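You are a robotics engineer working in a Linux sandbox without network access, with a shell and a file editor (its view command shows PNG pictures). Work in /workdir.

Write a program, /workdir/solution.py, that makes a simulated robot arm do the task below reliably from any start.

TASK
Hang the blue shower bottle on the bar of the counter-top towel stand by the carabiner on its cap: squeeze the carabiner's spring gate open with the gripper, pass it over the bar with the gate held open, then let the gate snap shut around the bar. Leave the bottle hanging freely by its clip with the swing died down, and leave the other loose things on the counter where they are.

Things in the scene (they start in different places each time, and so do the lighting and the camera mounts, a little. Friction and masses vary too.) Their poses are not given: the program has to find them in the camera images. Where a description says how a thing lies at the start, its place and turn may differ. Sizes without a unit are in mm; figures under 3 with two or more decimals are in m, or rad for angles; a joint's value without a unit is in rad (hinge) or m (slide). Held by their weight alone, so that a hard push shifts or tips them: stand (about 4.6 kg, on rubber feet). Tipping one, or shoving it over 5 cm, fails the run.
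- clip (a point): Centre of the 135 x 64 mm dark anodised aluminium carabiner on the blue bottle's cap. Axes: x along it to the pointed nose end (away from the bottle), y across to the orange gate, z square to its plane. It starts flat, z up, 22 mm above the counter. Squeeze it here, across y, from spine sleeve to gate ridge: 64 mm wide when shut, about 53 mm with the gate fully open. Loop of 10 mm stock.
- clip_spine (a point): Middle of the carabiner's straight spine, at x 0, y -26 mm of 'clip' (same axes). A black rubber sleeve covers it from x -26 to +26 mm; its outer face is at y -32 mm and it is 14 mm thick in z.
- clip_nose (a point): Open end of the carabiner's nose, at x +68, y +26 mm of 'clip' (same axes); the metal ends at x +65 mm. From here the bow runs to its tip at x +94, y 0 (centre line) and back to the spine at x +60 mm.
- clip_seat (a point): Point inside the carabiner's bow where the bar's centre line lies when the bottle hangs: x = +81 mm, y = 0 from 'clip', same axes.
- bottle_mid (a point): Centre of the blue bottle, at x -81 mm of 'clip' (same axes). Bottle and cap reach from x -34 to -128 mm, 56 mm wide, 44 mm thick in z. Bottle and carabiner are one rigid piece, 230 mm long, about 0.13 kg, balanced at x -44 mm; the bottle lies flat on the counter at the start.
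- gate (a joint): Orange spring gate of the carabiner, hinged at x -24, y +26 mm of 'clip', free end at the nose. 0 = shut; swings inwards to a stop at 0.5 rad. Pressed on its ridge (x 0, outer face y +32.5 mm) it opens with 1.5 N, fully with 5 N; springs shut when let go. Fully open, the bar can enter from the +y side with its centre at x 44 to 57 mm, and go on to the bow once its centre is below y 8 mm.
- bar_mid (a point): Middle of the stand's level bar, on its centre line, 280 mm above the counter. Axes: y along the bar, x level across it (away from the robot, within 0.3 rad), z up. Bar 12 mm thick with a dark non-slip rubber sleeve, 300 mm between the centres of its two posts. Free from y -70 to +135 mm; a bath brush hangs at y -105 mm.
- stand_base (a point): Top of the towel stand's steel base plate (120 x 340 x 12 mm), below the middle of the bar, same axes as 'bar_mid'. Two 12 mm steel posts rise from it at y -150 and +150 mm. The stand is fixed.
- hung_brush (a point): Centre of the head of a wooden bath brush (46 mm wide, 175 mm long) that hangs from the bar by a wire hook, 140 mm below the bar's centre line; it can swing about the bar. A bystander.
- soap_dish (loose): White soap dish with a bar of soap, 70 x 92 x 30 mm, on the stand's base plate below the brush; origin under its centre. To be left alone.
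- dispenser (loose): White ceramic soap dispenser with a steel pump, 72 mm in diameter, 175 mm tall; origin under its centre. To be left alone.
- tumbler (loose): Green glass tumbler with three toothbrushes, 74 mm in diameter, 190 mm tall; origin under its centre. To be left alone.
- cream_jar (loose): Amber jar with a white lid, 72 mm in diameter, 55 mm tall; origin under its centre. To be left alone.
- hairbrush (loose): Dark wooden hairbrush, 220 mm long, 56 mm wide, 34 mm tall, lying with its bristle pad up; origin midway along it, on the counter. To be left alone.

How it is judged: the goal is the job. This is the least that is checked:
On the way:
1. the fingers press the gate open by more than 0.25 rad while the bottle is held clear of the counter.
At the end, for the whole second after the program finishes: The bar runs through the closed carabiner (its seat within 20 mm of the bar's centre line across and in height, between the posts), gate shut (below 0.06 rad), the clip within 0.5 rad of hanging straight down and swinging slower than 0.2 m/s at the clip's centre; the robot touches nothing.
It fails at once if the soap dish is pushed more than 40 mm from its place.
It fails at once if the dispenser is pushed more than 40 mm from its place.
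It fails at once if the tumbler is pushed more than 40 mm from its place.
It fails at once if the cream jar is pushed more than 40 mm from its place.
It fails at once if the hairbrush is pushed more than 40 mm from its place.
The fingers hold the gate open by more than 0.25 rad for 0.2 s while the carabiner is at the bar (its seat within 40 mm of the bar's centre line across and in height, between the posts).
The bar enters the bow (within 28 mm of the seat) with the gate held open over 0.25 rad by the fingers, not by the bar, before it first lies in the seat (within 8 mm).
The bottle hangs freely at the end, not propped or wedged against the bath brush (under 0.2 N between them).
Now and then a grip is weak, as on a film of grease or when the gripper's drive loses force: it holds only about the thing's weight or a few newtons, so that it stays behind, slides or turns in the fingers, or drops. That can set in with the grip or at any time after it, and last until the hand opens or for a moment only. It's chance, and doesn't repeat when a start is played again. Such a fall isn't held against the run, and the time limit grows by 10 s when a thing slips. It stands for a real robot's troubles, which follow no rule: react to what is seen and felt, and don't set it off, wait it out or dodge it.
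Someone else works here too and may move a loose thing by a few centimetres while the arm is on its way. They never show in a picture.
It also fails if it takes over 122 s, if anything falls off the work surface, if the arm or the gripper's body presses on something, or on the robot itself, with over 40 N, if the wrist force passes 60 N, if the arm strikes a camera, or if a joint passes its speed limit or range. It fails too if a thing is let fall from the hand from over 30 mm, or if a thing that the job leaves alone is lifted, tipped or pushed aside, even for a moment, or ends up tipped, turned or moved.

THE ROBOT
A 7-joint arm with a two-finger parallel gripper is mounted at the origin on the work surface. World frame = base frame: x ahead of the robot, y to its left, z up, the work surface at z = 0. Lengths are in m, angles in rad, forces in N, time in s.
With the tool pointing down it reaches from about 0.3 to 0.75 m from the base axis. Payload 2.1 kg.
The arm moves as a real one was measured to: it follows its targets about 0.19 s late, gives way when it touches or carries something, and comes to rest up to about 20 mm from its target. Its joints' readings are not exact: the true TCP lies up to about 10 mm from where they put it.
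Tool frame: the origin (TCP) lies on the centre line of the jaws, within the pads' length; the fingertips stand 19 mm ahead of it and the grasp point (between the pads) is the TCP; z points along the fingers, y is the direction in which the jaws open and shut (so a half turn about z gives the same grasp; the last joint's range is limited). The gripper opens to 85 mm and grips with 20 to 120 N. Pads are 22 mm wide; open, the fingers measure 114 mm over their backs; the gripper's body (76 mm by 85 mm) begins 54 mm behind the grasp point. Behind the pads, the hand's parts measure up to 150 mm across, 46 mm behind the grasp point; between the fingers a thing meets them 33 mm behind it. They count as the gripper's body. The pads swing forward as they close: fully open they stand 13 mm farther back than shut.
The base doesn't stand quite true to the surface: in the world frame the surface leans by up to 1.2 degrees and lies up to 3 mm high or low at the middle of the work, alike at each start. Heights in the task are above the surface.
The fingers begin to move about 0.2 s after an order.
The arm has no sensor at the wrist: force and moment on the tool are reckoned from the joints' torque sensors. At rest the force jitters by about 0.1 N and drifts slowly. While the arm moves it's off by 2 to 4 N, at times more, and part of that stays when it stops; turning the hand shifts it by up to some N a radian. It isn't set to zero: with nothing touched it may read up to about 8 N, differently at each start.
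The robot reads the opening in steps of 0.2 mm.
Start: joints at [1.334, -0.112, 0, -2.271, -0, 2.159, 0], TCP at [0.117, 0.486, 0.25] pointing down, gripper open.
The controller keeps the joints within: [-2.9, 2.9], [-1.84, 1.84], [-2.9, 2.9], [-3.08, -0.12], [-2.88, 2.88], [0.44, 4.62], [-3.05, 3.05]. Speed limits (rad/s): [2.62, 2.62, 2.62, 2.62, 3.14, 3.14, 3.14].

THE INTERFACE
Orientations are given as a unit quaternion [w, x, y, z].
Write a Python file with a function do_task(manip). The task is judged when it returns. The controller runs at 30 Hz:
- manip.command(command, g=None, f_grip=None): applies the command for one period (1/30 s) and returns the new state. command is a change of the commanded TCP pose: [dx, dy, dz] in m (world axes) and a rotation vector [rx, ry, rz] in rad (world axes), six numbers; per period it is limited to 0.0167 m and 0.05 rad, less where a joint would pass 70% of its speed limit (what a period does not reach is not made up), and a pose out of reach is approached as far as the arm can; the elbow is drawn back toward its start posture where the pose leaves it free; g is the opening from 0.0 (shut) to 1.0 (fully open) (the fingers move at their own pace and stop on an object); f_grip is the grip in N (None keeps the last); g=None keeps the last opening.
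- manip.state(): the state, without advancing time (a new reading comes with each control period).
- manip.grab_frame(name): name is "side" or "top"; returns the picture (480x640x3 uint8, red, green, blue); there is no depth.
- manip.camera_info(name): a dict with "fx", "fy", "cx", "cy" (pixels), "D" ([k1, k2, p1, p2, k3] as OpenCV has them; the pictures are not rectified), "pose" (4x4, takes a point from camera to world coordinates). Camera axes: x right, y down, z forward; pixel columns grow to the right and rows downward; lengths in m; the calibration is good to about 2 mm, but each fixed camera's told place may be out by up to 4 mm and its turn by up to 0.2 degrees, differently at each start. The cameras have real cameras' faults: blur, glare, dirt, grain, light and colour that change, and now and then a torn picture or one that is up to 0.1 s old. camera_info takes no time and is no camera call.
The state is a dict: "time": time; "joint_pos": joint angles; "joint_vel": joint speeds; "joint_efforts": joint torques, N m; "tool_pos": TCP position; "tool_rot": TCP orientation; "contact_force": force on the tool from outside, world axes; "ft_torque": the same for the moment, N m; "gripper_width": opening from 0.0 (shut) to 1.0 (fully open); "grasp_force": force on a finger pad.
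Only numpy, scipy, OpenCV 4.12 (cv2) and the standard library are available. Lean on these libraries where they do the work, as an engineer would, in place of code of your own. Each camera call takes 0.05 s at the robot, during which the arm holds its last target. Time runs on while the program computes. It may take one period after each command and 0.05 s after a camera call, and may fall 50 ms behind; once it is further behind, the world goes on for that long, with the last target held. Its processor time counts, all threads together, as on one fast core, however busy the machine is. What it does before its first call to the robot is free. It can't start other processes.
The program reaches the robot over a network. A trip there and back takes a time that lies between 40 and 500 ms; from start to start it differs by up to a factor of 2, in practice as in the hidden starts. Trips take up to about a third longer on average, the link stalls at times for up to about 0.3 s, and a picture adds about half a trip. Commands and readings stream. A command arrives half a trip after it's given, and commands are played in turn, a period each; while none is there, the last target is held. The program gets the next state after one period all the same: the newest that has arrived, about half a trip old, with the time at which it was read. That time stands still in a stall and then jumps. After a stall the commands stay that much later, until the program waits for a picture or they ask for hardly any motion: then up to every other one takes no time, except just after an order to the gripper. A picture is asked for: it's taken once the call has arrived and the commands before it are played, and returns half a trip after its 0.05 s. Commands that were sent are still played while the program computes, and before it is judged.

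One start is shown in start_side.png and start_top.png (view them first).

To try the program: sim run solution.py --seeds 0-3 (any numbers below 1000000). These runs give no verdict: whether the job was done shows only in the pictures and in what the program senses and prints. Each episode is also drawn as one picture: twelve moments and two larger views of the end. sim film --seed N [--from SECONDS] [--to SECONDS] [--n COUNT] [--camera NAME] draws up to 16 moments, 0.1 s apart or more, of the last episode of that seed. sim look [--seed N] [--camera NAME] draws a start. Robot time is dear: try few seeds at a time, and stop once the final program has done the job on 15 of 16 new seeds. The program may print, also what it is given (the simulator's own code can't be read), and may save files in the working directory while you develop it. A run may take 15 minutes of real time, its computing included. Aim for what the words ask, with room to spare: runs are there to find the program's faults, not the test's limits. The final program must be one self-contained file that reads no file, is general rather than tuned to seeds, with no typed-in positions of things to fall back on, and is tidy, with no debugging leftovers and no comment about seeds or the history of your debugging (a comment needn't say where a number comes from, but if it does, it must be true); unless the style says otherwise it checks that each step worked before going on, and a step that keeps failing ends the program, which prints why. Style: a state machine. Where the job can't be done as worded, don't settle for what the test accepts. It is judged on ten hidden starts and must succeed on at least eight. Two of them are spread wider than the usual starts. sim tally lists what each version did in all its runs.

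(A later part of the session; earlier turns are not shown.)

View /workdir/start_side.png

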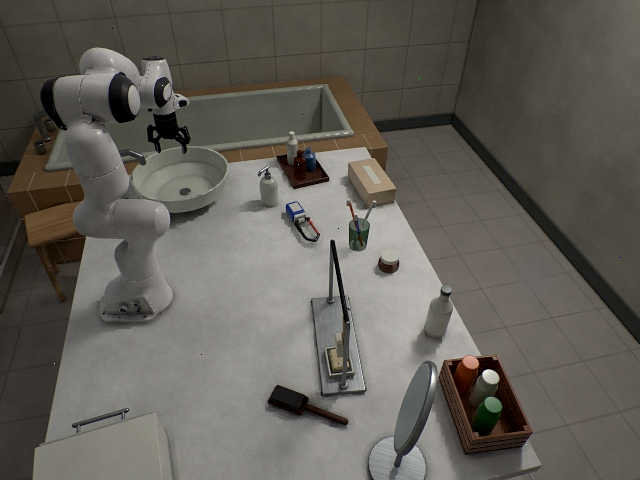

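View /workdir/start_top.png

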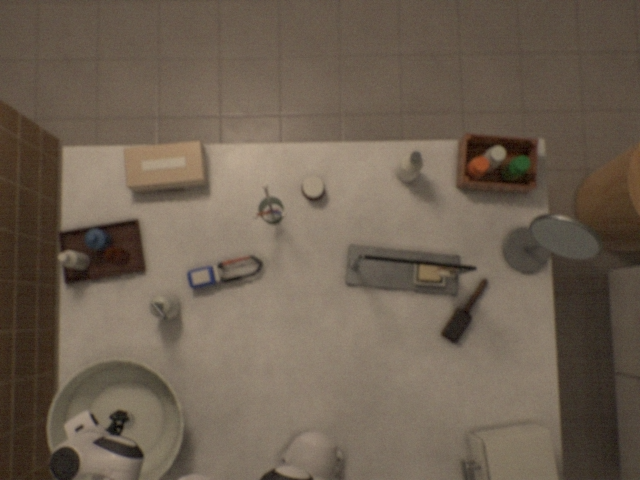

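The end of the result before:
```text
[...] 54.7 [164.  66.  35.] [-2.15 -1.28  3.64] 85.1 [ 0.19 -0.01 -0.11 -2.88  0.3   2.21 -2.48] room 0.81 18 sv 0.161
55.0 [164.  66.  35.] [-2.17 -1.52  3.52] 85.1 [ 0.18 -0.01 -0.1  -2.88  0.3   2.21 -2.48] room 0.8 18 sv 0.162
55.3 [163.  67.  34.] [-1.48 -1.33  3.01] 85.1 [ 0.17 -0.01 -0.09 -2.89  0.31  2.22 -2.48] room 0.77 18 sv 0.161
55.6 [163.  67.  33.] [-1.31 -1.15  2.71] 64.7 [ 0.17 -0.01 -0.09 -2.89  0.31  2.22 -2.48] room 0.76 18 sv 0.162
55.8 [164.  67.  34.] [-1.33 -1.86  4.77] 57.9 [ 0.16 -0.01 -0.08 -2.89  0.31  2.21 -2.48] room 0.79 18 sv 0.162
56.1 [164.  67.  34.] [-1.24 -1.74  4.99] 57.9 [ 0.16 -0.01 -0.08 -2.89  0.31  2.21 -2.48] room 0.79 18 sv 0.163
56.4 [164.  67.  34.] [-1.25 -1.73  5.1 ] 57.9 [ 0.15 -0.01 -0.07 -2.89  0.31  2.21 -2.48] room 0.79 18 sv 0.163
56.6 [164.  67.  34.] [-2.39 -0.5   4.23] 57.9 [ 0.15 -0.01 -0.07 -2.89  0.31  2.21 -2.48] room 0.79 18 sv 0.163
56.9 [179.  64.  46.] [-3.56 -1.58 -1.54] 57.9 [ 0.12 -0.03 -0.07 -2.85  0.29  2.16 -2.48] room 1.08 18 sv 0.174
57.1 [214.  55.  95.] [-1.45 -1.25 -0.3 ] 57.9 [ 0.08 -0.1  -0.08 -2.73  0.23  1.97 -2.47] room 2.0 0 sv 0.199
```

```bash
cd /workdir && export OMP_NUM_THREADS=1 OPENBLAS_NUM_THREADS=1 && python3 - <<'E'
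from show import *
np.set_printoptions(precision=1)
L=load(15);G=L["notes"][-1][1]; n=[n for n in L["notes"] if n[0]=="fetch"][0]
p=[norm(L["log"][k][2]["contact_force"]-G[k][4]) for k in range(n[1],n[2])]; k0=n[1]+int(np.argmax(p))
for k in range(k0-4,k0+6):
    st=L["log"][k][2]; print(f"{st['time']:.2f}",st["tool_pos"]*1e3,st["contact_force"],round(st["gripper_width"]*85,1),st["grasp_force"])
E
```

```text
55.49 [170.8  61.3  42.1] [-1.4 -1.2  2.8] 75.1 0.0
55.53 [170.7  61.3  42. ] [-1.4 -1.2  2.9] 69.4 0.0
55.57 [170.7  61.3  42. ] [-1.3 -1.1  2.7] 64.7 0.0
55.58 [170.8  61.3  42. ] [-1.3 -1.1  2.8] 63.5 0.0
55.61 [170.9  61.3  42.2] [ 3.2 -7.8 42.2] 58.9 53.89809591695666
55.63 [171.2  61.5  42.8] [-1.8 -0.9  7. ] 58.0 61.23531572520733
55.67 [171.5  61.4  42.9] [-1.2 -1.2  4.7] 57.9 61.388394087553024
55.73 [171.5  61.3  42.9] [-1.5 -1.4  4.6] 57.9 61.172881722450256
55.76 [171.5  61.4  42.9] [-1.4 -2.   4.8] 57.9 61.221029944717884
55.80 [171.5  61.4  42.9] [-1.3 -2.   5. ] 57.9 61.24547436833382
```

```bash
cd /workdir && export OMP_NUM_THREADS=1 OPENBLAS_NUM_THREADS=1 && python3 - <<'E'
s=open("/workdir/solution.py").read()
a='''        arm.move_fingers(0.0, FIRM_GRIP)
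        if not BODY_HELD'''
assert a in s
open("/workdir/solution.py","w").write(s.replace(a,a.replace("FIRM","LIGHT")))
E
cat > t_stats.py <<'E'
from show import *
R=pickle.load(open("logs/scenes.pkl","rb"))
for seed in range(20,28):
    s=load(seed)["notes"][0][5]; R[seed]=(s["stand"],s["clip"],s["spheres"][[-8,-4],:3])
for i,(S,B,U) in R.items():
    P=apply(inv(S)@B,np.linspace((-.128,0,0),(.097,0,0),10)); d=norm(P[:,:2]-P[:,:2].clip((-.06,-.17),(.06,.17)),axis=1).min()
    Us=apply(inv(S),U); du=norm(Us[:,:2]-Us[:,:2].clip((-.06,-.17),(.06,.17)),axis=1)
    print(i,S[:2,3],round(np.arctan2(S[1,0],S[0,0]),2),B[:2,3],round(np.arctan2(B[1,0],B[0,0]),2),"gap",round(d,3),"dist",round(norm(B[:2,3]-S[:2,3]),2),U[:,:2].ravel(),du,norm(U[:,:2]-B[:2,3],axis=1))
E
python3 t_stats.py; nproc
```

```text
0 [ 0.402 -0.195] 0.37 [0.605 0.282] 2.54 gap 0.363 dist 0.52 [0.508 0.456 0.792 0.108] [0.484 0.413] [0.199 0.256]
1 [0.598 0.132] -0.2 [ 0.566 -0.204] 0.07 gap 0.153 dist 0.34 [0.496 0.488 0.76  0.072] [0.194 0.11 ] [0.696 0.337]
2 [0.566 0.2  ] -0.14 [ 0.622 -0.15 ] -0.94 gap 0.077 dist 0.35 [0.516 0.432 0.768 0.092] [0.057 0.155] [0.591 0.282]
3 [ 0.556 -0.155] 0.15 [0.457 0.188] -1.51 gap 0.087 dist 0.36 [0.536 0.428 0.764 0.112] [0.41  0.195] [0.252 0.316]
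4 [0.592 0.237] -0.15 [ 0.527 -0.242] 2.28 gap 0.251 dist 0.48 [0.52  0.472 0.756 0.08 ] [0.069 0.126] [0.714 0.395]
5 [0.513 0.267] -0.08 [ 0.456 -0.104] -2.14 gap 0.092 dist 0.38 [0.472 0.504 0.768 0.068] [0.063 0.209] [0.608 0.356]
6 [ 0.463 -0.169] 0.07 [0.582 0.231] 1.01 gap 0.117 dist 0.42 [0.524 0.456 0.744 0.144] [0.451 0.272] [0.232 0.184]
7 [ 0.457 -0.074] -0.07 [0.623 0.139] -0.64 gap 0.095 dist 0.27 [0.464 0.444 0.816 0.116] [0.348 0.289] [0.343 0.195]
8 [0.453 0.348] 0.27 [ 0.526 -0.143] 2.25 gap 0.237 dist 0.5 [0.596 0.4   0.784 0.144] [0.091 0.234] [0.547 0.386]
9 [ 0.463 -0.047] 0.26 [0.636 0.079] -2.47 gap 0.05 dist 0.21 [0.532 0.468 0.804 0.064] [0.34  0.298] [0.402 0.169]
10 [0.537 0.14 ] -0.11 [ 0.447 -0.344] -2.12 gap 0.206 dist 0.49 [0.508 0.428 0.8   0.028] [0.113 0.214] [0.775 0.513]
11 [0.47 0.29] -0.18 [ 0.482 -0.224] 0.56 gap 0.292 dist 0.51 [0.344 0.396 0.776 0.144] [0.083 0.267] [0.635 0.471]
12 [0.559 0.283] -0.12 [ 0.558 -0.27 ] -1.69 gap 0.252 dist 0.55 [0.38  0.572 0.792 0.068] [0.179 0.198] [0.861 0.411]
13 [ 0.456 -0.258] -0.05 [0.607 0.148] 0.83 gap 0.144 dist 0.43 [0.496 0.416 0.492 0.4  ] [0.505 0.488] [0.29  0.277]
14 [ 0.616 -0.137] 0.32 [0.53  0.226] -1.77 gap 0.117 dist 0.37 [0.488 0.416 0.784 0.164] [0.395 0.203] [0.195 0.261]
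15 [0.522 0.155] -0.17 [ 0.445 -0.274] -2.33 gap 0.16 dist 0.44 [0.48  0.376 0.748 0.068] [0.044 0.178] [0.651 0.457]
16 [ 0.635 -0.141] 0.01 [0.452 0.294] 2.91 gap 0.235 dist 0.47 [0.504 0.452 0.756 0.092] [0.429 0.088] [0.166 0.365]
17 [0.529 0.134] 0.2 [ 0.519 -0.158] 0.3 gap 0.105 dist 0.29 [0.524 0.424 0.784 0.124] [0.116 0.188] [0.582 0.387]
20 [ 0.461 -0.238] 0.11 [0.559 0.244] 1.82 gap 0.202 dist 0.49 [0.472 0.436 0.792 0.06 ] [0.498 0.314] [0.211 0.297]
21 [0.512 0.246] -0.15 [ 0.524 -0.177] -2.31 gap 0.163 dist 0.42 [0.444 0.484 0.78  0.12 ] [0.07  0.223] [0.666 0.392]
22 [ 0.458 -0.228] 0.19 [0.564 0.049] 2.92 gap 0.114 dist 0.3 [0.504 0.4   0.764 0.1  ] [0.45  0.316] [0.356 0.207]
23 [0.641 0.192] -0.13 [ 0.477 -0.252] -0.48 gap 0.29 dist 0.47 [0.488 0.4   0.76  0.128] [0.121 0.066] [0.652 0.474]
24 [ 0.463 -0.275] 0.11 [0.481 0.242] -2.23 gap 0.272 dist 0.52 [0.476 0.456 0.792 0.12 ] [0.556 0.361] [0.214 0.334]
25 [0.483 0.16 ] 0.02 [ 0.521 -0.366] -2.36 gap 0.275 dist 0.53 [ 0.848 -0.316  0.756  0.044] [0.43 0.21] [0.331 0.472]
26 [0.491 0.201] 0.23 [ 0.586 -0.076] 1.17 gap 0.05 dist 0.29 [0.476 0.444 0.8   0.068] [0.07  0.212] [0.532 0.258]
27 [ 0.602 -0.221] -0.01 [0.58 0.13] -0.01 gap 0.18 dist 0.35 [0.508 0.432 0.76  0.136] [0.483 0.21 ] [0.311 0.18 ]
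1
```

```bash
cd /workdir && export OMP_NUM_THREADS=1 OPENBLAS_NUM_THREADS=1 && cat > t_up.py <<'E'
from show import *
out=[]
for seed in sys.argv[1].split(","):
    L=load(seed); cams=setup(L); n=L["notes"][0]; s=n[5]; views,_=views_of(L,cams,n)
    hid=placed(s["stand"],STAND[2:]+BRUSH)+placed(s["clip"],bottle_parts())
    U=find_uprights(views,hid); print(seed,U[:,:2].ravel())
    for c in cams:
        fr=[f[1] for f in L["frames"][n[3]:n[4]] if f[0]==c.name][0]
        im=overlay(c,fr,[("x",*p) for u in U for p in [(apply(pose(pos=u),drum(36,0,130)[0]),0)]],1,470,np.array([.55,.05,0])); cv2.putText(im,seed,(3,14),0,.5,(0,0,255)); out.append(im)
sheet(out,4)
E
python3 t_up.py 25,21,23,26
```

View /workdir/pics/z.png

```text
25 [ 0.848 -0.316  0.756  0.044]
21 [0.444 0.484 0.78  0.12 ]
23 [0.488 0.4   0.76  0.128]
26 [0.476 0.444 0.8   0.068]
```

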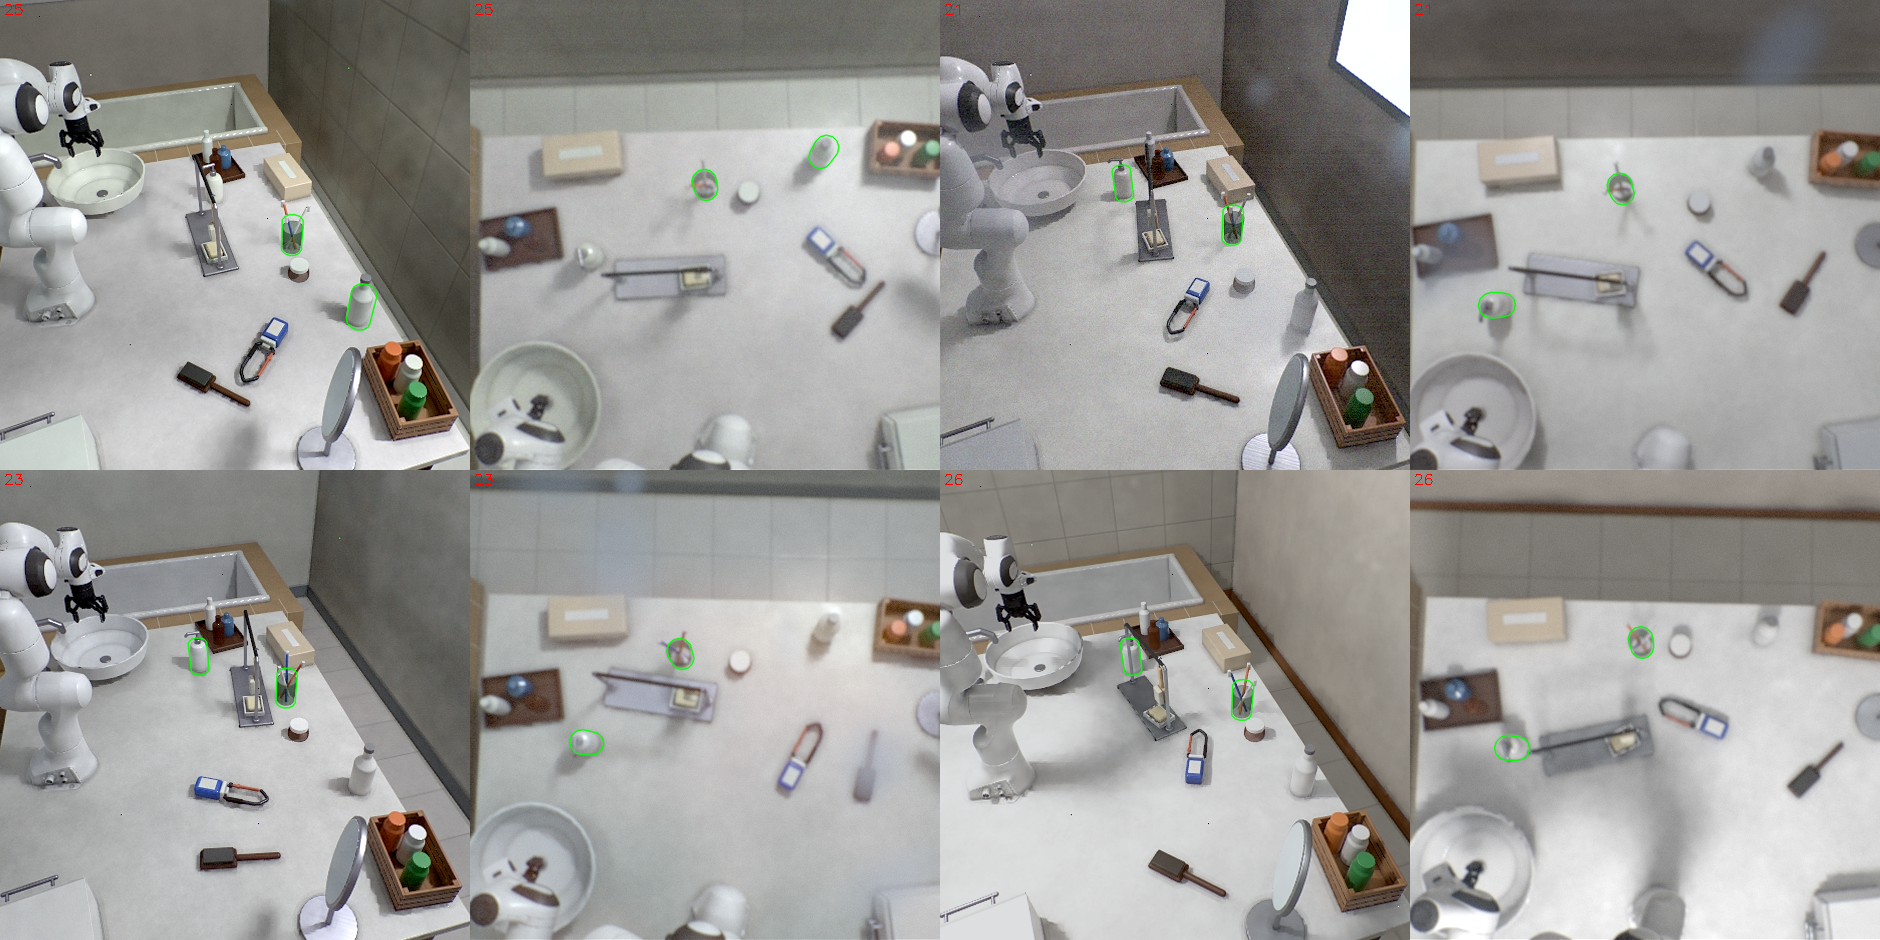

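```bash
cd /workdir && export OMP_NUM_THREADS=1 OPENBLAS_NUM_THREADS=1 && cat t_survey.py | head -30; cat > t_up2.py <<'E'
import re,solution,types
from show import *
src=open("solution.py").read(); a=src.index("def find_uprights"); b=src.index("    places = []",a)
exec(src[a:b].replace("find_uprights","maps")+"    return xs,ys,round_thing,dispenser,tumbler\n")
def scenes():
    for i in range(18):
        D=pickle.load(open(f"data/{i}.pkl","rb")); yield i,D
    for s in range(20,28):
        L=load(s); yield s,L
out={}
for i,D in scenes():
    if i==0: print(D.keys() if isinstance(D,dict) else type(D))
    cams=[Camera(c,D["info"][c]) for c in("side","top")]
    views=side,top=[View(c,[f[1] for f in D["frames"] if f[0]==c.name][0]) for c in cams]
    S=spot_stand(top); hid=placed(S,STAND[2:]+BRUSH); B,seen=fit_lying([top],spot_bottle([top],hid),hid); align_side_camera(side,B,hid); S,seen2=fit_stand(views,S)
    hid=placed(S,STAND[2:]+BRUSH)+placed(B,bottle_parts())
    xs,ys,r,d,t=maps(views,hid); out[i]=(S,B,xs,ys,r,d,t)
    line=f"{i} {seen:.2f} {seen2:.2f}"
    for cue in (d,t):
        m=cv2.GaussianBlur(r+cue,(0,0),.8); line+=" |"
        for _ in range(3):
            _,v,_,(a,b)=cv2.minMaxLoc(m); line+=f" {v:4.1f}({xs[a]:.2f},{ys[b]:.2f})"; m[np.hypot(xs-xs[a],ys[:,None]-ys[b])<.07]=-10
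    print(line)
pickle.dump(out,open("logs/maps.pkl","wb"))
E
python3 t_up2.py
```

```text
from dev import *
import sys
out=[];res={}
for i in range(18):
    D=pickle.load(open(f"data/{i}.pkl","rb")); o=[]
    for k in (0,1):
        V=[View(Camera(c,D[c+"_info"]),D[c][k]) for c in("side","top")]; P0=V[0].camera.pose.copy()
        t=time.process_time()
        S=spot_stand(V[1]); hid=placed(S,STAND[2:]+BRUSH)
        B,sc=spot_bottle(V[1],hid); B,ex=fit_bottle(V[1:],B,hid); ex2=align_side_camera(V[0],B,hid); P1=V[0].camera.pose.copy()
        S,ex3=fit_stand(V,S); U=find_uprights(V,placed(S,STAND[2:]+BRUSH)+placed(B,bottle_parts()))
        print(i,f"{sc:.2f} {ex:.2f} {ex2:.2f} {ex3:.2f}",S[:3,3],S[:2,2],pose_error(P1,P0)[3:]*1e3,pose_error(V[0].camera.pose,P1)[3:]*1e3,U[:,:2].ravel(),round(time.process_time()-t,2))
    res[i]=(S,B,U)
    out+=[overlay(v.camera,D[v.camera.name][1],[("u",apply(pose(pos=u),drum(36,0,110)[0]),0) for u in U],1,300) for v in V]
sheet(out,6); pickle.dump(res,open("logs/scenes.pkl","wb"))
dict_keys(['side_info', 'side', 'top_info', 'top'])
Traceback (most recent call last):
  File "/workdir/t_up2.py", line 13, in <module>
    cams=[Camera(c,D["info"][c]) for c in("side","top")]
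                   ~^^^^^^^^
KeyError: 'info'
```

```bash
cd /workdir && export OMP_NUM_THREADS=1 OPENBLAS_NUM_THREADS=1 && sed -i 's|D=pickle.load(open(f"data/{i}.pkl","rb")); yield i,D|D=pickle.load(open(f"data/{i}.pkl","rb")); yield i,dict(info={c:D[c+"_info"] for c in("side","top")},frames=[(c,D[c][0]) for c in("side","top")])|' t_up2.py && python3 t_up2.py
```

```text
dict_keys(['info', 'frames'])
0 0.88 0.75 | 16.2(0.51,0.46) 13.7(0.85,-0.31) 13.2(0.40,-0.45) | 18.5(0.79,0.11) 12.1(0.66,0.57) 11.7(0.71,0.20)
1 0.91 0.69 | 18.0(0.50,0.49) 11.0(0.48,-0.24) 10.9(0.81,-0.15) | 18.8(0.76,0.07) 13.0(0.67,0.64) 12.1(0.49,0.49)
2 0.85 0.75 | 20.0(0.52,0.43) 11.5(0.85,-0.32) 11.2(0.56,0.10) | 15.3(0.77,0.09) 13.2(0.51,0.39) 11.5(0.52,0.47)
3 0.79 0.74 | 18.9(0.54,0.43) 13.4(0.85,-0.31) 12.7(0.77,0.12) | 15.1(0.76,0.11) 12.7(0.54,0.42) 10.6(0.84,-0.33)
4 0.80 0.75 | 19.3(0.52,0.47) 12.3(0.23,0.70) 12.0(0.85,-0.32) | 17.8(0.76,0.08) 12.5(0.52,0.48) 11.1(0.76,-0.08)
5 0.92 0.69 | 16.8(0.47,0.50) 14.2(0.85,-0.32) 13.6(0.42,-0.18) | 15.9(0.77,0.07) 12.5(0.67,0.61) 11.2(0.50,-0.07)
6 0.87 0.74 | 19.8(0.52,0.46) 13.7(0.42,-0.42) 11.5(0.43,-0.32) | 19.3(0.74,0.14) 12.5(0.66,0.62) 12.5(0.52,0.45)
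7 0.88 0.73 | 15.7(0.46,0.44) 14.1(0.82,0.12) 13.7(0.85,-0.31) | 15.4(0.82,0.12)  9.9(0.66,0.55)  9.6(0.84,-0.32)
8 0.81 0.84 | 16.3(0.59,0.37) 13.1(0.85,-0.30) 13.0(0.32,0.57) | 19.2(0.78,0.14) 13.0(0.64,0.64) 12.3(0.59,-0.24)
9 0.82 0.80 | 19.4(0.53,0.47) 10.8(0.81,0.07) 10.8(0.56,-0.56) | 15.1(0.80,0.06) 12.1(0.67,0.64) 11.8(0.54,0.50)
10 0.93 0.73 | 16.8(0.51,0.43) 12.7(0.58,0.50) 12.1(0.85,-0.32) | 15.8(0.80,0.03) 11.0(0.49,-0.00) 11.0(0.65,0.64)
11 0.91 0.76 | 17.7(0.34,0.40) 15.0(0.78,0.15) 12.3(0.45,0.17) | 16.7(0.78,0.14) 12.6(0.64,0.63) 11.3(0.38,-0.30)
12 0.90 0.73 | 19.9(0.38,0.57) 16.5(0.85,-0.30) 14.4(0.61,-0.55) | 19.2(0.79,0.07) 12.3(0.65,0.64) 11.7(0.38,0.58)
13 0.89 0.62 | 20.3(0.50,0.42) 13.0(0.85,-0.33) 10.6(0.76,0.10) | 15.0(0.49,0.40) 14.2(0.76,0.09) 12.0(0.66,0.60)
14 0.90 0.80 | 19.3(0.49,0.42) 15.5(0.85,-0.31) 13.2(0.79,0.18) | 18.6(0.78,0.16) 11.7(0.65,0.55) 10.8(0.64,0.63)
15 0.88 0.84 | 17.0(0.48,0.38) 15.7(0.85,-0.31) 12.9(0.60,-0.55) | 17.6(0.75,0.07)  9.8(0.64,0.64)  9.8(0.52,-0.00)
16 0.87 0.72 | 19.3(0.50,0.45) 16.8(0.85,-0.30) 12.2(0.85,-0.54) | 14.0(0.76,0.09) 12.4(0.65,0.63) 12.1(0.50,0.47)
17 0.90 0.77 | 15.5(0.52,0.43) 14.3(0.85,-0.31) 11.5(0.79,0.14) | 15.2(0.78,0.12) 10.9(0.85,-0.31) 10.8(0.66,0.62)
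20 0.91 0.64 | 21.1(0.47,0.44) 11.5(0.85,-0.32) 11.5(0.45,-0.07) | 19.4(0.79,0.06) 13.7(0.65,0.54) 13.3(0.47,0.43)
21 0.88 0.78 | 18.4(0.44,0.48) 13.0(0.84,-0.32) 11.4(0.55,-0.56) | 18.4(0.78,0.12) 11.5(0.66,0.56) 10.5(0.66,0.64)
22 0.87 0.74 | 16.7(0.50,0.40) 14.2(0.84,-0.32) 11.7(0.48,-0.47) | 18.1(0.76,0.10) 12.2(0.66,0.55) 12.0(0.84,-0.33)
23 0.87 0.81 | 17.9(0.49,0.40) 13.7(0.85,-0.32) 12.0(0.85,-0.54) | 19.3(0.76,0.13) 12.2(0.66,0.55) 11.2(0.66,0.63)
24 0.84 0.71 | 19.1(0.48,0.46) 13.3(0.85,-0.30) 10.7(0.43,-0.53) | 16.6(0.79,0.12) 14.0(0.47,0.43) 11.6(0.64,0.61)
25 0.84 0.79 | 16.1(0.85,-0.32) 14.5(0.55,0.38) 12.6(0.85,-0.53) | 19.1(0.76,0.04) 13.7(0.65,0.56) 12.4(0.65,0.63)
26 0.91 0.73 | 17.3(0.48,0.44) 12.6(0.85,-0.31) 12.2(0.23,0.70) | 15.4(0.80,0.07) 12.7(0.56,-0.19) 11.6(0.66,0.62)
27 0.90 0.76 | 17.2(0.51,0.43) 13.1(0.85,-0.32) 11.8(0.26,0.42) | 15.5(0.76,0.14) 11.1(0.66,0.55) 10.0(0.51,0.43)
```

```bash
cd /workdir && export OMP_NUM_THREADS=1 OPENBLAS_NUM_THREADS=1 && python3 - <<'E'
s=open("/workdir/solution.py").read()
def rep(a,b,n=1):
    global s
    assert s.count(a)==n,(a,s.count(a)); s=s.replace(a,b)
rep('''"""Where the two tall loose things stand: the dispenser and the tumbler."""''','''"""Where the tall loose things stand: the dispenser, the tumbler, and a look-alike of the dispenser."""''')
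rep('''    places = []
    for cue in (dispenser, tumbler):
        i, j = cv2.minMaxLoc(soft(round_thing + cue, .8))[3]
        places.append((xs[i], ys[j], 0))
''','''    places, scores = [], []
    for cue in (dispenser, tumbler, dispenser):
        _, score, _, (i, j) = cv2.minMaxLoc(soft(round_thing + cue, .8))
        places.append((xs[i], ys[j], 0))
        scores.append(score)
''')
rep("    return apply(COUNTER, places)","    return apply(COUNTER, places if scores[2] > scores[0] - 3 else places[:2])")
open("/workdir/solution.py","w").write(s)
E
python3 t_up.py 25,21 
cat > t_mc.py <<'E'
from show import *
rng=np.random.default_rng(int(sys.argv[1])); res=[]; U_=rng.uniform
def gap(S,P): 
    P=apply(inv(S),P); return norm(P[:,:2]-P[:,:2].clip((-.06,-.17),(.06,.17)),axis=1).min()
while len(res)<int(sys.argv[2]):
    S=COUNTER@motion([U_(.37,.68),U_(-.34,.38),0,0,0,0]); S=S@motion([0,0,0,0,0,np.arctan2(S[1,3],S[0,3])*0+U_(-.4,.4)])
    B=COUNTER@motion([U_(.38,.70),U_(-.42,.36),.022,0,0,U_(-np.pi,np.pi)]); P=apply(B,np.linspace((-.128,0,0),(.097,0,0),10))
    U=apply(COUNTER,[(U_(.36,.6),U_(.37,.52),0),(U_(.74,.82),U_(.03,.16),0)])
    if gap(S,P)<.05 or gap(S,U)<.045 or min(norm(P[:,:2]-u[:2],axis=1).min() for u in U)<.085 or norm(B[:2,3])>.76: continue
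    O=Obstacles(S,U); t=time.process_time(); room,tilt,tu=plan_grasp(B,S,O); t=time.process_time()-t
    G=nominal_grip(tilt,tu,0); h,r,m,q=plan_hanging(S,O,G,0)
    res.append(room)
    if room<.35: print(f"room {room:.2f} hang {r:.2f} tilt {tilt} stand",S[:2,3],round(np.arctan2(S[1,0],S[0,0]),2),"clip",B[:2,3],apply(inv(S),[B[:3,3]])[0,:2],"disp",apply(inv(S),U)[:,:2].ravel(),tuple(vars(h).values())[:5],f"{t:.1f}s")
print(np.percentile(res,[2,5,10,25,50]),np.mean(np.array(res)<0))
E
python3 t_mc.py 0 200
```

```text
25 [ 0.848 -0.316  0.756  0.044  0.548  0.384]
21 [0.444 0.484 0.78  0.12 ]
room -0.59 hang 1.09 tilt 0 stand [ 0.615 -0.005] 0.18 clip [0.561 0.343] [0.011 0.352] disp [0.063 0.433 0.162 0.109] (1, -0.02, 0.65, 0.15, 0) 0.7s
room -0.53 hang 1.09 tilt 0 stand [0.462 0.089] -0.12 clip [0.616 0.042] [ 0.158 -0.029] disp [ 0.012  0.287  0.29  -0.005] (1, -0.02, 0.65, 0.15, 0) 0.4s
room 0.26 hang 0.26 tilt 0 stand [0.624 0.305] -0.22 clip [ 0.391 -0.279] [-0.101 -0.621] disp [-0.287  0.09   0.166 -0.142] (1, -0.02, 0.65, 0.45, 0) 0.7s
room 0.31 hang 1.07 tilt 0 stand [ 0.376 -0.17 ] 0.3 clip [0.492 0.307] [0.25  0.423] disp [0.343 0.522 0.489 0.122] (-1, -0.02, 0.65, 0.3, 0.15) 0.7s
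room -1.35 hang 0.58 tilt -0.2 stand [ 0.565 -0.254] -0.23 clip [ 0.673 -0.328] [ 0.122 -0.048] disp [-0.156  0.725  0.112  0.447] (1, -0.02, 0.65, 0.15, 0) 0.5s
room -0.06 hang -0.06 tilt -0.4 stand [ 0.484 -0.151] 0.36 clip [0.387 0.069] [-0.013  0.24 ] disp [0.17  0.543 0.345 0.172] (1, -0.02, 0.65, 0.15, 0) 0.6s
room 0.34 hang 0.34 tilt 0.15 stand [0.653 0.265] -0.32 clip [ 0.599 -0.036] [ 0.045 -0.303] disp [-0.279  0.045  0.221 -0.145] (1, 0.01, 0.65, 0.45, 0) 0.7s
room -0.12 hang -0.12 tilt 0.15 stand [0.585 0.328] -0.34 clip [ 0.567 -0.003] [ 0.095 -0.318] disp [-0.15   0.091  0.242 -0.145] (1, -0.02, 0.65, 0.45, 0) 0.7s
room 0.02 hang 0.02 tilt 0.15 stand [ 0.4   -0.237] 0.14 clip [0.457 0.057] [0.097 0.284] disp [0.19  0.723 0.428 0.33 ] (1, -0.02, 0.2, 0.45, 0) 0.4s
room -0.52 hang 0.58 tilt -0.2 stand [ 0.561 -0.138] -0.01 clip [ 0.649 -0.349] [ 0.09  -0.211] disp [-0.007  0.511  0.234  0.196] (1, -0.02, 0.65, 0.15, 0) 0.3s
room -0.38 hang -0.06 tilt -0.4 stand [ 0.419 -0.05 ] -0.11 clip [ 0.426 -0.304] [ 0.033 -0.253] disp [-0.089  0.431  0.374  0.244] (1, 0.01, 0.65, 0.15, 0) 0.8s
room 0.28 hang 0.28 tilt 0 stand [0.562 0.279] -0.3 clip [ 0.51  -0.244] [ 0.106 -0.515] disp [-0.165  0.063  0.229 -0.054] (1, -0.02, 0.5, 0.15, 0) 0.7s
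room 0.34 hang 0.34 tilt 0 stand [0.613 0.321] -0.19 clip [ 0.605 -0.02 ] [ 0.058 -0.337] disp [-0.138  0.103  0.225 -0.238] (1, -0.02, 0.65, 0.45, 0) 0.7s
room -0.29 hang -0.29 tilt 0.3 stand [0.68  0.296] -0.28 clip [ 0.499 -0.102] [-0.065 -0.432] disp [-0.223  0.044  0.162 -0.111] (1, -0.02, 0.65, 0.45, 0) 0.7s
room 0.34 hang 1.09 tilt 0 stand [ 0.616 -0.299] -0.02 clip [0.676 0.046] [0.052 0.347] disp [-0.1    0.753  0.155  0.439] (1, -0.02, 0.65, 0.15, 0) 0.7s
room -0.65 hang 0.50 tilt 0 stand [ 0.49  -0.101] 0.32 clip [0.67  0.097] [0.234 0.131] disp [0.257 0.515 0.298 0.065] (1, -0.02, 0.5, 0.15, 0) 0.7s
room 0.28 hang 0.28 tilt 0.3 stand [ 0.375 -0.101] 0.22 clip [ 0.484 -0.359] [ 0.049 -0.276] disp [0.197 0.481 0.422 0.165] (-1, -0.02, 0.65, 0.45, 0.15) 0.6s
room -0.17 hang 0.30 tilt 0.3 stand [0.45  0.347] -0.36 clip [0.562 0.206] [ 0.155 -0.092] disp [ 0.111  0.103  0.424 -0.16 ] (1, -0.02, 0.65, 0.45, 0) 0.5s
room 0.35 hang 0.35 tilt 0 stand [0.677 0.308] 0.05 clip [ 0.538 -0.269] [-0.166 -0.57 ] disp [-0.14   0.102  0.08  -0.238] (1, -0.02, 0.35, 0.45, 0) 0.6s
room 0.27 hang 1.00 tilt -0.2 stand [ 0.396 -0.215] 0.07 clip [0.405 0.315] [0.047 0.528] disp [0.099 0.64  0.383 0.31 ] (-1, -0.02, 0.65, 0.3, 0.4) 0.7s
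[-0.518  0.019  0.356  0.9    1.072] 0.05
```

```bash
cd /workdir && export OMP_NUM_THREADS=1 OPENBLAS_NUM_THREADS=1 && sed -i 's/for tilt in (0, .15, -.2, .3, -.4):/for tilt in (0, .15, -.2, .3, -.4, .42, -.6):/' solution.py && python3 t_mc.py 0 200 | awk '$2<0.1 || /^\[/'
```

```text
room -0.59 hang 1.09 tilt 0 stand [ 0.615 -0.005] 0.18 clip [0.561 0.343] [0.011 0.352] disp [0.063 0.433 0.162 0.109] (1, -0.02, 0.65, 0.15, 0) 1.0s
room -0.53 hang 1.09 tilt 0 stand [0.462 0.089] -0.12 clip [0.616 0.042] [ 0.158 -0.029] disp [ 0.012  0.287  0.29  -0.005] (1, -0.02, 0.65, 0.15, 0) 0.6s
room -1.35 hang 0.58 tilt -0.2 stand [ 0.565 -0.254] -0.23 clip [ 0.673 -0.328] [ 0.122 -0.048] disp [-0.156  0.725  0.112  0.447] (1, -0.02, 0.65, 0.15, 0) 0.5s
room -0.06 hang -0.06 tilt -0.4 stand [ 0.484 -0.151] 0.36 clip [0.387 0.069] [-0.013  0.24 ] disp [0.17  0.543 0.345 0.172] (1, -0.02, 0.65, 0.15, 0) 0.8s
room -0.12 hang -0.12 tilt 0.15 stand [0.585 0.328] -0.34 clip [ 0.567 -0.003] [ 0.095 -0.318] disp [-0.15   0.091  0.242 -0.145] (1, -0.02, 0.65, 0.45, 0) 1.0s
room 0.02 hang 0.02 tilt 0.15 stand [ 0.4   -0.237] 0.14 clip [0.457 0.057] [0.097 0.284] disp [0.19  0.723 0.428 0.33 ] (1, -0.02, 0.2, 0.45, 0) 0.5s
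room -0.52 hang 0.58 tilt -0.2 stand [ 0.561 -0.138] -0.01 clip [ 0.649 -0.349] [ 0.09  -0.211] disp [-0.007  0.511  0.234  0.196] (1, -0.02, 0.65, 0.15, 0) 0.3s
room -0.38 hang -0.06 tilt -0.4 stand [ 0.419 -0.05 ] -0.11 clip [ 0.426 -0.304] [ 0.033 -0.253] disp [-0.089  0.431  0.374  0.244] (1, 0.01, 0.65, 0.15, 0) 1.0s
room -0.29 hang -0.29 tilt 0.3 stand [0.68  0.296] -0.28 clip [ 0.499 -0.102] [-0.065 -0.432] disp [-0.223  0.044  0.162 -0.111] (1, -0.02, 0.65, 0.45, 0) 1.0s
room -0.65 hang 0.50 tilt 0 stand [ 0.49  -0.101] 0.32 clip [0.67  0.097] [0.234 0.131] disp [0.257 0.515 0.298 0.065] (1, -0.02, 0.5, 0.15, 0) 0.9s
room -0.17 hang 0.30 tilt 0.3 stand [0.45  0.347] -0.36 clip [0.562 0.206] [ 0.155 -0.092] disp [ 0.111  0.103  0.424 -0.16 ] (1, -0.02, 0.65, 0.45, 0) 0.6s
[-0.518  0.019  0.356  0.9    1.072] 0.05
```

```bash
cd /workdir && export OMP_NUM_THREADS=1 OPENBLAS_NUM_THREADS=1 && python3 - <<'E'
s=open("/workdir/solution.py").read()
def rep(a,b,n=1):
    global s
    assert s.count(a)==n,(a,s.count(a)); s=s.replace(a,b)
rep("(0, .15, -.2, .3, -.4, .42, -.6)","(0, .15, -.2, .3, -.4)")
rep('''            raise Trouble("there is no room to take the clip and hang it", self.fetch)''',
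'''            strayed = norm(self.clip[:3, 3] - self.first_place[:3, 3]) > .07
            raise Trouble("there is no room to take the clip and hang it", self.fetch if strayed else None)''')
rep('''print(f"Giving up: {state.__name__} keeps failing.")''','''print(f"Giving up: {state.__name__} keeps failing, because {trouble}.")''')
rep('''        arm, feet = self.arm, []
        face = FACE_DOWN if self.face_down else np.eye(4)
''','''        arm, side, feet, scores = self.arm, self.cameras[0], [], []
        face = FACE_DOWN if self.face_down else np.eye(4)
''')
rep('''            clip, score = fit_hanging(arm.picture(self.cameras[0]), self.stand, face, self.stand_parts())
            if score < .15:
                raise Trouble("the bottle is not seen hanging from the bar")
            feet.append(self.cameras[0].project(apply(clip, [(-.1, 0, 0)])[0]))
''','''            clip, score = fit_hanging(arm.picture(side), self.stand, face, self.stand_parts())
            scores.append(score)
            feet.append(side.project(apply(clip, [(-.1, 0, 0)])[0]))
            if len(scores) >= 3 and np.median(scores[-3:]) < .15:
                raise Trouble("the bottle is not seen hanging from the bar")
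''')
rep('''            if arm.state["time"] > deadline:''','''            if len(feet) >= 3 and arm.state["time"] > deadline:''')
rep("LAST_LOOK_TIME = 116","LAST_LOOK_TIME = 115")
open("/workdir/solution.py","w").write(s)
import re,ast
names=set(re.findall(r"^(?:def |class )?([A-Za-z_]\w*)(?: =|\(|,|:)",s,re.M))|set(re.findall(r"def (\w+)",s))
for n in sorted(names):
    if len(re.findall(r"\b"+n+r"\b",s))<2: print("unused",n)
t=ast.parse(s)
for f in ast.walk(t):
    if isinstance(f,ast.FunctionDef):
        used={n.id for n in ast.walk(f) if isinstance(n,ast.Name) and isinstance(n.ctx,ast.Load)}
        st={n.id for n in ast.walk(f) if isinstance(n,ast.Name) and isinstance(n.ctx,ast.Store)}|{a.arg for a in f.args.args}
        if st-used-{"_","self"}: print(f.name,st-used)
for i,l in enumerate(s.split("\n"),1):
    if len(l)>110: print(i,len(l),l)
E
sed -n '/^HOVER/,$p' solution.py
```

```text
unused do_task
326 114         H = cv2.getPerspectiveTransform(np.float32(corners), np.float32(grid([0, len(xs) - 1], [0, len(ys) - 1])))
546 111     options = grid(np.arange(-.07, .11, .005), np.linspace(-.2, .2, 5), np.linspace(-.3, .3, 13), [-.3, 0, .3])
588 113     dark_neck = ((at(side, side_light, 0, -.03, .1) - at(side, soft(side_light, 1), 0, 0, .14)) / .2).clip(-1, 1)
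617 114     tool = pose(turn([0, -tilt, 0])) @ FACE_DOWN @ (HALF_TURN if turned else np.eye(4)) @ pose(pos=(0, 0, -depth))
643 114         swing, twist, lean = (1 - lowered) * np.array(threading) + lowered * np.array([self.swing, self.twist, 0])
644 111         rot = turn([0, self.side * swing, 0]) @ turn([0, 0, self.side * twist]) @ NOSE_UP @ turn([0, -lean, 0])
690 113         return np.array(rooms + [self.gap(frames[:, TOOL] @ grip, *solid, self.spheres) for grip, solid in held])
736 118             _, room, merit, q_stage = plan_hanging(stand, obstacles, nominal_grip(tilt, turned, face_down), face_down)
856 113         return [("arm", apply(frames[link], points) + self.shift, radius) for link, points, radius in ARM_SOLIDS]
1076 111         moved = np.abs(pose_error(inv(nominal_grip(self.tilt, self.turned, self.face_down)) @ grip, np.eye(4)))
1127 113         arm.add_shift(fit_hand(views[:1], arm.tool, arm.width, self.stand_parts() + placed(clip, bottle_parts()),
1189 111         hanging, room, *_ = plan_hanging(self.stand, self.obstacles, grip, self.face_down, [self.hanging.side])
1312 111         self.travel(raised(place, arm.goal[2, 3] - place[2, 3] if near else .23), [self.grip, drooping], check)
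HOVER, LIFT = .11, .07
FIRM_GRIP, LIGHT_GRIP = 60, 20
GATE_HELD_OPEN, BODY_HELD = (.045, .0565), (.036, .064)
EMPTY_HAND = .006
MAX_FAILURES = 4
LAST_LOOK_TIME = 115


class Job:
    """The state machine.  Each state is a method that returns the next state, or None when done.

    A state that finds its step has not worked raises Trouble, which leads to its recovery state.
    """

    def __init__(self, manip):
        self.cameras = [Camera(name, manip.camera_info(name)) for name in ("side", "top")]
        self.arm = Arm(manip)
        self.stand = self.obstacles = None
        self.clip = None                    # the clip's pose where the bottle lies or last lay
        self.first_place = None             # the same at the start
        self.tilt = self.turned = None      # how the hand takes it
        self.grip = None                    # the clip's pose in the tool's frame
        self.hanging = None
        self.errand = None                  # where a fetched bottle is let go, and how it then lies
        self.felt_shift = None              # the hand's shift as found by touching the counter

    def run(self):
        recovery = {self.survey: self.survey, self.search: self.park, self.park: self.search,
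                    self.approach: self.park, self.sight: self.search,
                    self.straddle: self.rise, self.feel_counter: self.rise,
                    self.fetch: self.park, self.bring_back: self.bring_back,
                    self.grasp: self.rise, self.lift: self.put_down, self.rise: self.search,
                    self.carry: self.check_hold, self.aim: self.check_hold, self.line_up: self.back_out,
                    self.thread: self.back_out, self.confirm: self.back_out, self.back_out: self.confirm,
                    self.check_hold: self.put_down, self.put_down: self.put_down,
                    self.lower: self.lower, self.release: self.release, self.watch: self.search}
        failures = Counter()
        state = self.survey
        while state:
            try:
                state = state()
            except Trouble as trouble:
                failures[state] += 1
                print(f"{self.arm.state['time']:.1f} s, {state.__name__}: {trouble}")
                if failures[state] >= MAX_FAILURES:
                    print(f"Giving up: {state.__name__} keeps failing, because {trouble}.")
                    return
                self.arm.give_way()
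                state = trouble.remedy or recovery[state]

    # Helpers

    def look(self):
        """Both views, side first.  The side picture is taken last, to match the latest reading."""
        self.arm.hold(.2)
        return [self.arm.picture(camera) for camera in self.cameras[::-1]][::-1]

    def stand_parts(self):
        return placed(self.stand, STAND[2:] + BRUSH)

    def all_that_hides(self):
        return self.stand_parts() + self.arm.link_parts() + placed(self.arm.tool, hand_parts(self.arm.width))

    @property
    def face_down(self):
        return self.clip[2, 2] < 0

    def grasp_pose(self):
        return self.clip @ inv(nominal_grip(self.tilt, self.turned, self.face_down, OPEN))

    def tool_at(self, bar, lowered=0.0):
        return self.hanging.clip(self.stand, bar, lowered) @ inv(self.grip)

    def bar_in_clip(self, grip):
        """Where the bar crosses the clip's plane, in mm."""
        bar = inv(self.arm.tool @ grip) @ self.stand @ pose(pos=(0, 0, BAR_HEIGHT))
        return 1000 * (bar[:2, 3] - bar[:2, 1] * bar[2, 3] / bar[2, 1])

    def gate_held_open(self):
        return GATE_HELD_OPEN[0] < self.arm.width < GATE_HELD_OPEN[1]

    def hand_empty(self):
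        return self.arm.width < EMPTY_HAND

    def check_force(self, limit=12):
        if norm(self.arm.push) > limit:
            raise Trouble(f"the hand met {norm(self.arm.push):.0f} N")

    def check_grip(self, force_limit=12):
        if not self.gate_held_open():
            raise Trouble(f"the fingers are {self.arm.width * 1000:.0f} mm apart, not holding the gate open")
        self.check_force(force_limit)

    def travel(self, goal, grips=(), check=None):
        self.arm.zero_force()
        self.arm.bias[:3] = self.arm.bias[:3].clip(-.005, .005)
        path = plan_transit(self.arm.goal, goal, self.obstacles, SQUEEZED if grips else OPEN, grips)
        self.arm.glide(path, .28, .9, False, check or (lambda: self.check_force(22)))
        self.arm.arrive()

    def see_grip(self, correct_hand=True):
        """Looks at the bottle in the hand and returns the grip, or None if it is not seen."""
        views, arm = self.look(), self.arm
        shift, grip, scores = fit_held(views, arm.tool, arm.width, self.grip,
                                       self.stand_parts() + arm.link_parts()[:-2])
        if scores.mean() < .22:
            return None
        if correct_hand:
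            arm.add_shift(shift)
        return grip

    def slip(self, grip):
        """How far the clip has slid between the pads, and how far it has turned."""
        moved = np.abs(pose_error(inv(nominal_grip(self.tilt, self.turned, self.face_down)) @ grip, np.eye(4)))
        return max(moved[0], moved[2]), moved[4]

    def has_slipped(self, grip):
        slide, angle = self.slip(grip)
        return slide > .016 or angle > .25

    # States: finding and taking the bottle

    def survey(self):
        """Finds the stand, the bottle and the tall things, and brings the two cameras to agree."""
        views = side, top = self.look()
        self.stand = spot_stand(top)
        if self.stand is None:
            raise Trouble("the stand is not seen")
        self.clip, seen = fit_lying([top], spot_bottle([top], self.stand_parts()), self.stand_parts())
        if seen < .6:
            raise Trouble("the bottle is not seen")
        align_side_camera(side, self.clip, self.stand_parts())
        self.stand, seen = fit_stand(views, self.stand)
        if seen < .4:
            raise Trouble("the stand is not seen clearly")
        self.first_place, bottle = self.clip, placed(self.clip, bottle_parts())
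        self.obstacles = Obstacles(self.stand, find_uprights(views, self.stand_parts() + bottle))
        for view in views:
            view.camera.backdrop = np.where(view.camera.mask(bottle, grow=4)[..., None],
                                            cv2.blur(view.image, (61, 61)), view.image)
        return self.approach

    def approach(self):
        room, self.tilt, self.turned = plan_grasp(self.clip, self.stand, self.obstacles)
        if room < 0:
            strayed = norm(self.clip[:3, 3] - self.first_place[:3, 3]) > .07
            raise Trouble("there is no room to take the clip and hang it", self.fetch if strayed else None)
        self.travel(raised(self.grasp_pose(), HOVER))
        return self.sight

    def sight(self):
        """Finds the bottle afresh from just above it, as it may have been moved, and the hand too."""
        views, arm = self.look(), self.arm
        if self.felt_shift is not None:
            arm.add_shift(self.felt_shift - arm.shift)
        hidden = self.all_that_hides()
        clip, seen = fit_lying(views, spot_bottle_near(views, self.clip, hidden), hidden)
        moved = norm(pose_error(clip, self.clip) * [1, 1, 0, 0, 0, .1]) > .008
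        if seen < (.5 if moved else .35):
            raise Trouble("the bottle is no longer where it lay")
        before, self.clip = self.grasp_pose(), clip
        rooms, _ = self.obstacles.room_at([before, self.grasp_pose()], OPEN)
        if rooms[1] < min(.5, rooms[0] - .2):
            return self.approach
        arm.add_shift(fit_hand(views[:1], arm.tool, arm.width, self.stand_parts() + placed(clip, bottle_parts()),
                               [.015, .015, .0003]))
        return self.straddle

    def straddle(self):
        """Lowers the open fingers either side of the clip."""
        arm, goal = self.arm, self.grasp_pose()
        arm.zero_force()
        arm.glide([raised(goal, .08), raised(goal, .03)], .1, check=self.check_force)
        arm.settle(.003, 1.2, self.check_force)
        arm.zero_force()
        arm.glide([goal], .04, check=self.check_force)
        return self.feel_counter if self.felt_shift is None else self.grasp

    def feel_counter(self):
        """Touches the counter: the side camera cannot tell where along its line of sight the hand is."""
        arm = self.arm
        arm.glide([raised(arm.goal, -.04)], .018, trim=False, check=lambda: arm.push[2] > arm.CONTACT)
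        arm.catch_up()
        height = apply(inv(COUNTER) @ arm.tool, OPEN_FINGERTIPS)[:, 2].min()
        if arm.push[2] < 2.5 or abs(height) > .016:
            raise Trouble(f"the fingers stopped {height * 1000:.0f} mm above the counter")
        sight_line = arm.tool[:3, 3] - self.cameras[0].eye
        arm.add_shift(-height * sight_line / sight_line[2])
        self.felt_shift = arm.shift
        goal = self.grasp_pose()
        arm.glide([raised(arm.goal, goal[2, 3] - arm.goal[2, 3]), goal], .06, trim=False)
        return self.grasp

    def grasp(self):
        arm = self.arm
        if arm.settle(.002, 2, lambda: self.check_force(25)) > .007:
            raise Trouble("the fingers did not get to the carabiner's middle")
        arm.zero_force()
        arm.move_fingers(0.0, FIRM_GRIP)
        self.check_grip(25)
        self.grip = nominal_grip(self.tilt, self.turned, self.face_down)
        return self.lift

    def lift(self):
        """Lifts the clip a little and looks whether the bottle comes along."""
        self.arm.zero_force()
        self.arm.glide([raised(self.arm.goal, LIFT)], .08, trim=False, check=self.check_grip)
        self.arm.catch_up()
        grip = self.see_grip(correct_hand=False)
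        self.check_grip()
        if grip is not None and self.slip(grip)[1] > .3:
            raise Trouble("the bottle droops in the fingers")
        return self.carry

    # States: hanging it

    def carry(self):
        self.hanging = plan_hanging(self.stand, self.obstacles, self.grip, self.face_down)[0]
        self.travel(self.tool_at(STAGE), [self.grip], lambda: self.check_grip(22))
        return self.aim

    def aim(self):
        """Measures where the clip is beside the bar, and plans the hanging for the grip as it is."""
        grip = self.see_grip()
        if grip is None:
            raise Trouble("the bottle is not seen in the hand")
        hanging, room, *_ = plan_hanging(self.stand, self.obstacles, grip, self.face_down, [self.hanging.side])
        self.grip = grip
        if self.has_slipped(grip) or room < 0:
            raise Trouble("the bottle sits badly in the fingers", self.put_down)
        self.hanging = hanging
        return self.line_up

    def line_up(self):
        self.arm.zero_force()
        self.arm.glide([self.tool_at(STAGE), self.tool_at(ENTRY)], .05, check=self.check_grip)
        if self.arm.settle(.002, 2, self.check_grip) > .006:
            raise Trouble("the open gate did not line up with the bar")
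        return self.thread

    def thread(self):
        """Passes the open gate over the bar.  Once the bar is in the bow, the gate may do as it likes."""
        def check():
            if self.bar_in_clip(self.grip)[0] < THROAT[0]:
                self.check_grip()
            self.check_force()

        self.arm.zero_force()
        self.arm.glide([self.tool_at(bar) for bar in (MOUTH, THROAT, BOW)], .025, check=check)
        self.arm.settle(.003, .5, check)
        return self.confirm

    def confirm(self):
        grip = None if self.hand_empty() else self.see_grip()
        if self.hand_empty():
            return self.release
        if grip is None:
            raise Trouble("the bottle is not seen in the hand")
        x, y = self.bar_in_clip(grip)
        if not (50 < x < 90 and abs(y) < 20):
            raise Trouble(f"the bar is at ({x:.0f}, {y:.0f}) mm, not in the bow")
        if not self.has_slipped(grip):
            self.grip = grip
        return self.lower

    def lower(self):
        """Turns the clip about the bar until the bottle is underneath, and brings the bar to its seat."""
        arm = self.arm

        def check():
            self.check_force(15)
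            return self.hand_empty()

        steps = np.linspace(0, 1, 12)
        poses = np.array([self.tool_at(BOW, s) for s in steps])
        done = norm(pose_error(poses, arm.goal)[:, 3:], axis=1).argmin()
        arm.zero_force()
        arm.glide([*poses[done:], self.tool_at(SEAT, 1)], .02, .25, check=check)
        if not self.hand_empty():
            arm.settle(.002, .8, check)
        return self.release

    def release(self):
        arm = self.arm
        arm.move_fingers(1.0)
        if arm.width < OPEN - .005:
            raise Trouble("the fingers did not open")
        arm.zero_force()
        arm.glide([backed_off(arm.goal)], .04, check=self.check_force)
        arm.catch_up()
        return self.watch

    def watch(self):
        """Checks that the bottle hangs from the bar, and waits until it is still."""
        arm, side, feet, scores = self.arm, self.cameras[0], [], []
        face = FACE_DOWN if self.face_down else np.eye(4)
        deadline = min(arm.state["time"] + 25, LAST_LOOK_TIME)
        for pause in itertools.cycle((.1, .25, .4)):
            clip, score = fit_hanging(arm.picture(side), self.stand, face, self.stand_parts())
            scores.append(score)
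            feet.append(side.project(apply(clip, [(-.1, 0, 0)])[0]))
            if len(scores) >= 3 and np.median(scores[-3:]) < .15:
                raise Trouble("the bottle is not seen hanging from the bar")
            if len(feet) >= 4 and np.ptp(feet[-4:], axis=0).max() < 1:
                print("The bottle hangs still on the bar.")
                return None
            if len(feet) >= 3 and arm.state["time"] > deadline:
                print("The bottle hangs on the bar, but was not seen to come to rest.")
                return None
            arm.hold(pause)

    # States: recovering

    def rise(self):
        """Opens the fingers and lifts them off the bottle, which lies on the counter."""
        self.arm.move_fingers(1.0)
        self.arm.glide([raised(self.arm.goal, HOVER + self.clip[2, 3] - self.arm.goal[2, 3])], .1, trim=False)
        self.arm.catch_up()
        return self.sight

    def back_out(self):
        """Takes the clip off the bar the way it came."""
        if self.hand_empty():
            return self.release
        way = [self.tool_at(bar) for bar in (BOW, THROAT, MOUTH, ENTRY, STAGE)]
        here = self.arm.goal[:3, 3]
        detours = [norm(a[:3, 3] - here) + norm(b[:3, 3] - here) - norm(a[:3, 3] - b[:3, 3])
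                   for a, b in zip(way, way[1:])]
        self.arm.glide(way[np.argmin(detours) + 1:], .03, check=lambda: self.check_force(16))
        self.arm.catch_up()
        return self.check_hold

    def check_hold(self):
        if self.hand_empty():
            print("The bottle has slipped out of the fingers.")
            self.arm.move_fingers(1.0)
            return self.search
        return self.carry if self.gate_held_open() else self.put_down

    def put_down(self):
        """Lays the bottle back where it was taken from, however it now sits in the fingers."""
        arm, place = self.arm, self.grasp_pose()

        def check():
            self.check_force(22)
            return self.hand_empty()

        near = norm(pose_error(place, arm.goal)[:2]) < .03
        drooping = self.grip @ motion([0, 0, 0, 0, 1.2 if self.face_down else -1.2, 0])
        self.travel(raised(place, arm.goal[2, 3] - place[2, 3] if near else .23), [self.grip, drooping], check)
        grip = None if self.hand_empty() else self.see_grip(correct_hand=False)
        if self.hand_empty():
            return self.rise if near else self.check_hold
        path = plan_laying_down(place, self.clip, self.grip if grip is None else grip)
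        arm.zero_force()
        arm.glide([raised(path[0], .02)], .1, trim=False, check=lambda: arm.push[2] > 6)
        arm.step(arm.goal, grip_force=LIGHT_GRIP)
        arm.glide(path, .06, trim=False, check=lambda: norm(arm.push) > 18)
        arm.catch_up()
        return self.rise

    def fetch(self):
        """Takes the bottle by its body when its clip cannot be taken as it lies."""
        arm = self.arm
        room, self.grip, *self.errand = plan_fetching(self.clip, self.first_place, self.obstacles)
        if room < 0:
            raise Trouble("there is no room to take the bottle by its body")
        goal = self.clip @ inv(self.grip)
        self.travel(backed_off(goal, .08))
        arm.zero_force()
        arm.glide([backed_off(goal, .05), goal], .04, check=self.check_force)
        arm.settle(.004, .6, self.check_force)
        arm.move_fingers(0.0, LIGHT_GRIP)
        if not BODY_HELD[0] < arm.width < BODY_HELD[1]:
            raise Trouble("the fingers missed the bottle's body")
        return self.bring_back

    def bring_back(self):
        arm, (release, lying) = self.arm, self.errand

        def check():
            if self.hand_empty():
                raise Trouble("the bottle has slipped out of the fingers", self.park)
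            self.check_force(22)

        self.travel(raised(release, .03), [self.grip], check)
        arm.zero_force()
        arm.glide([raised(release, -.04)], .025, trim=False, check=lambda: arm.push[2] > arm.CONTACT)
        arm.move_fingers((arm.width + .016) / OPEN)
        arm.glide([backed_off(arm.goal, .08)], .08, trim=False)
        arm.step(arm.goal, opening=1.0)
        self.clip = lying
        return self.approach

    def park(self):
        """Takes the empty hand out of the cameras' way."""
        if self.arm.width < OPEN - .005:
            self.arm.move_fingers(1.0)
        self.travel(raised(link_frames(HOME)[0, TOOL], .08))
        return self.search

    def search(self):
        """Looks for the bottle on the whole counter."""
        views, hidden = self.look(), self.all_that_hides()
        clip = spot_bottle(views, hidden, np.arange(4) * np.pi / 2)
        clip, seen = fit_lying(views, clip, hidden, flat=False)
        if seen < .5:
            raise Trouble("the bottle is not seen lying on the counter")
        self.clip = clip
        if abs(clip[2, 2]) < .7:
            raise Trouble("the bottle lies on its narrow side", self.fetch)
        return self.approach


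def do_task(manip):
    Job(manip).run()
```

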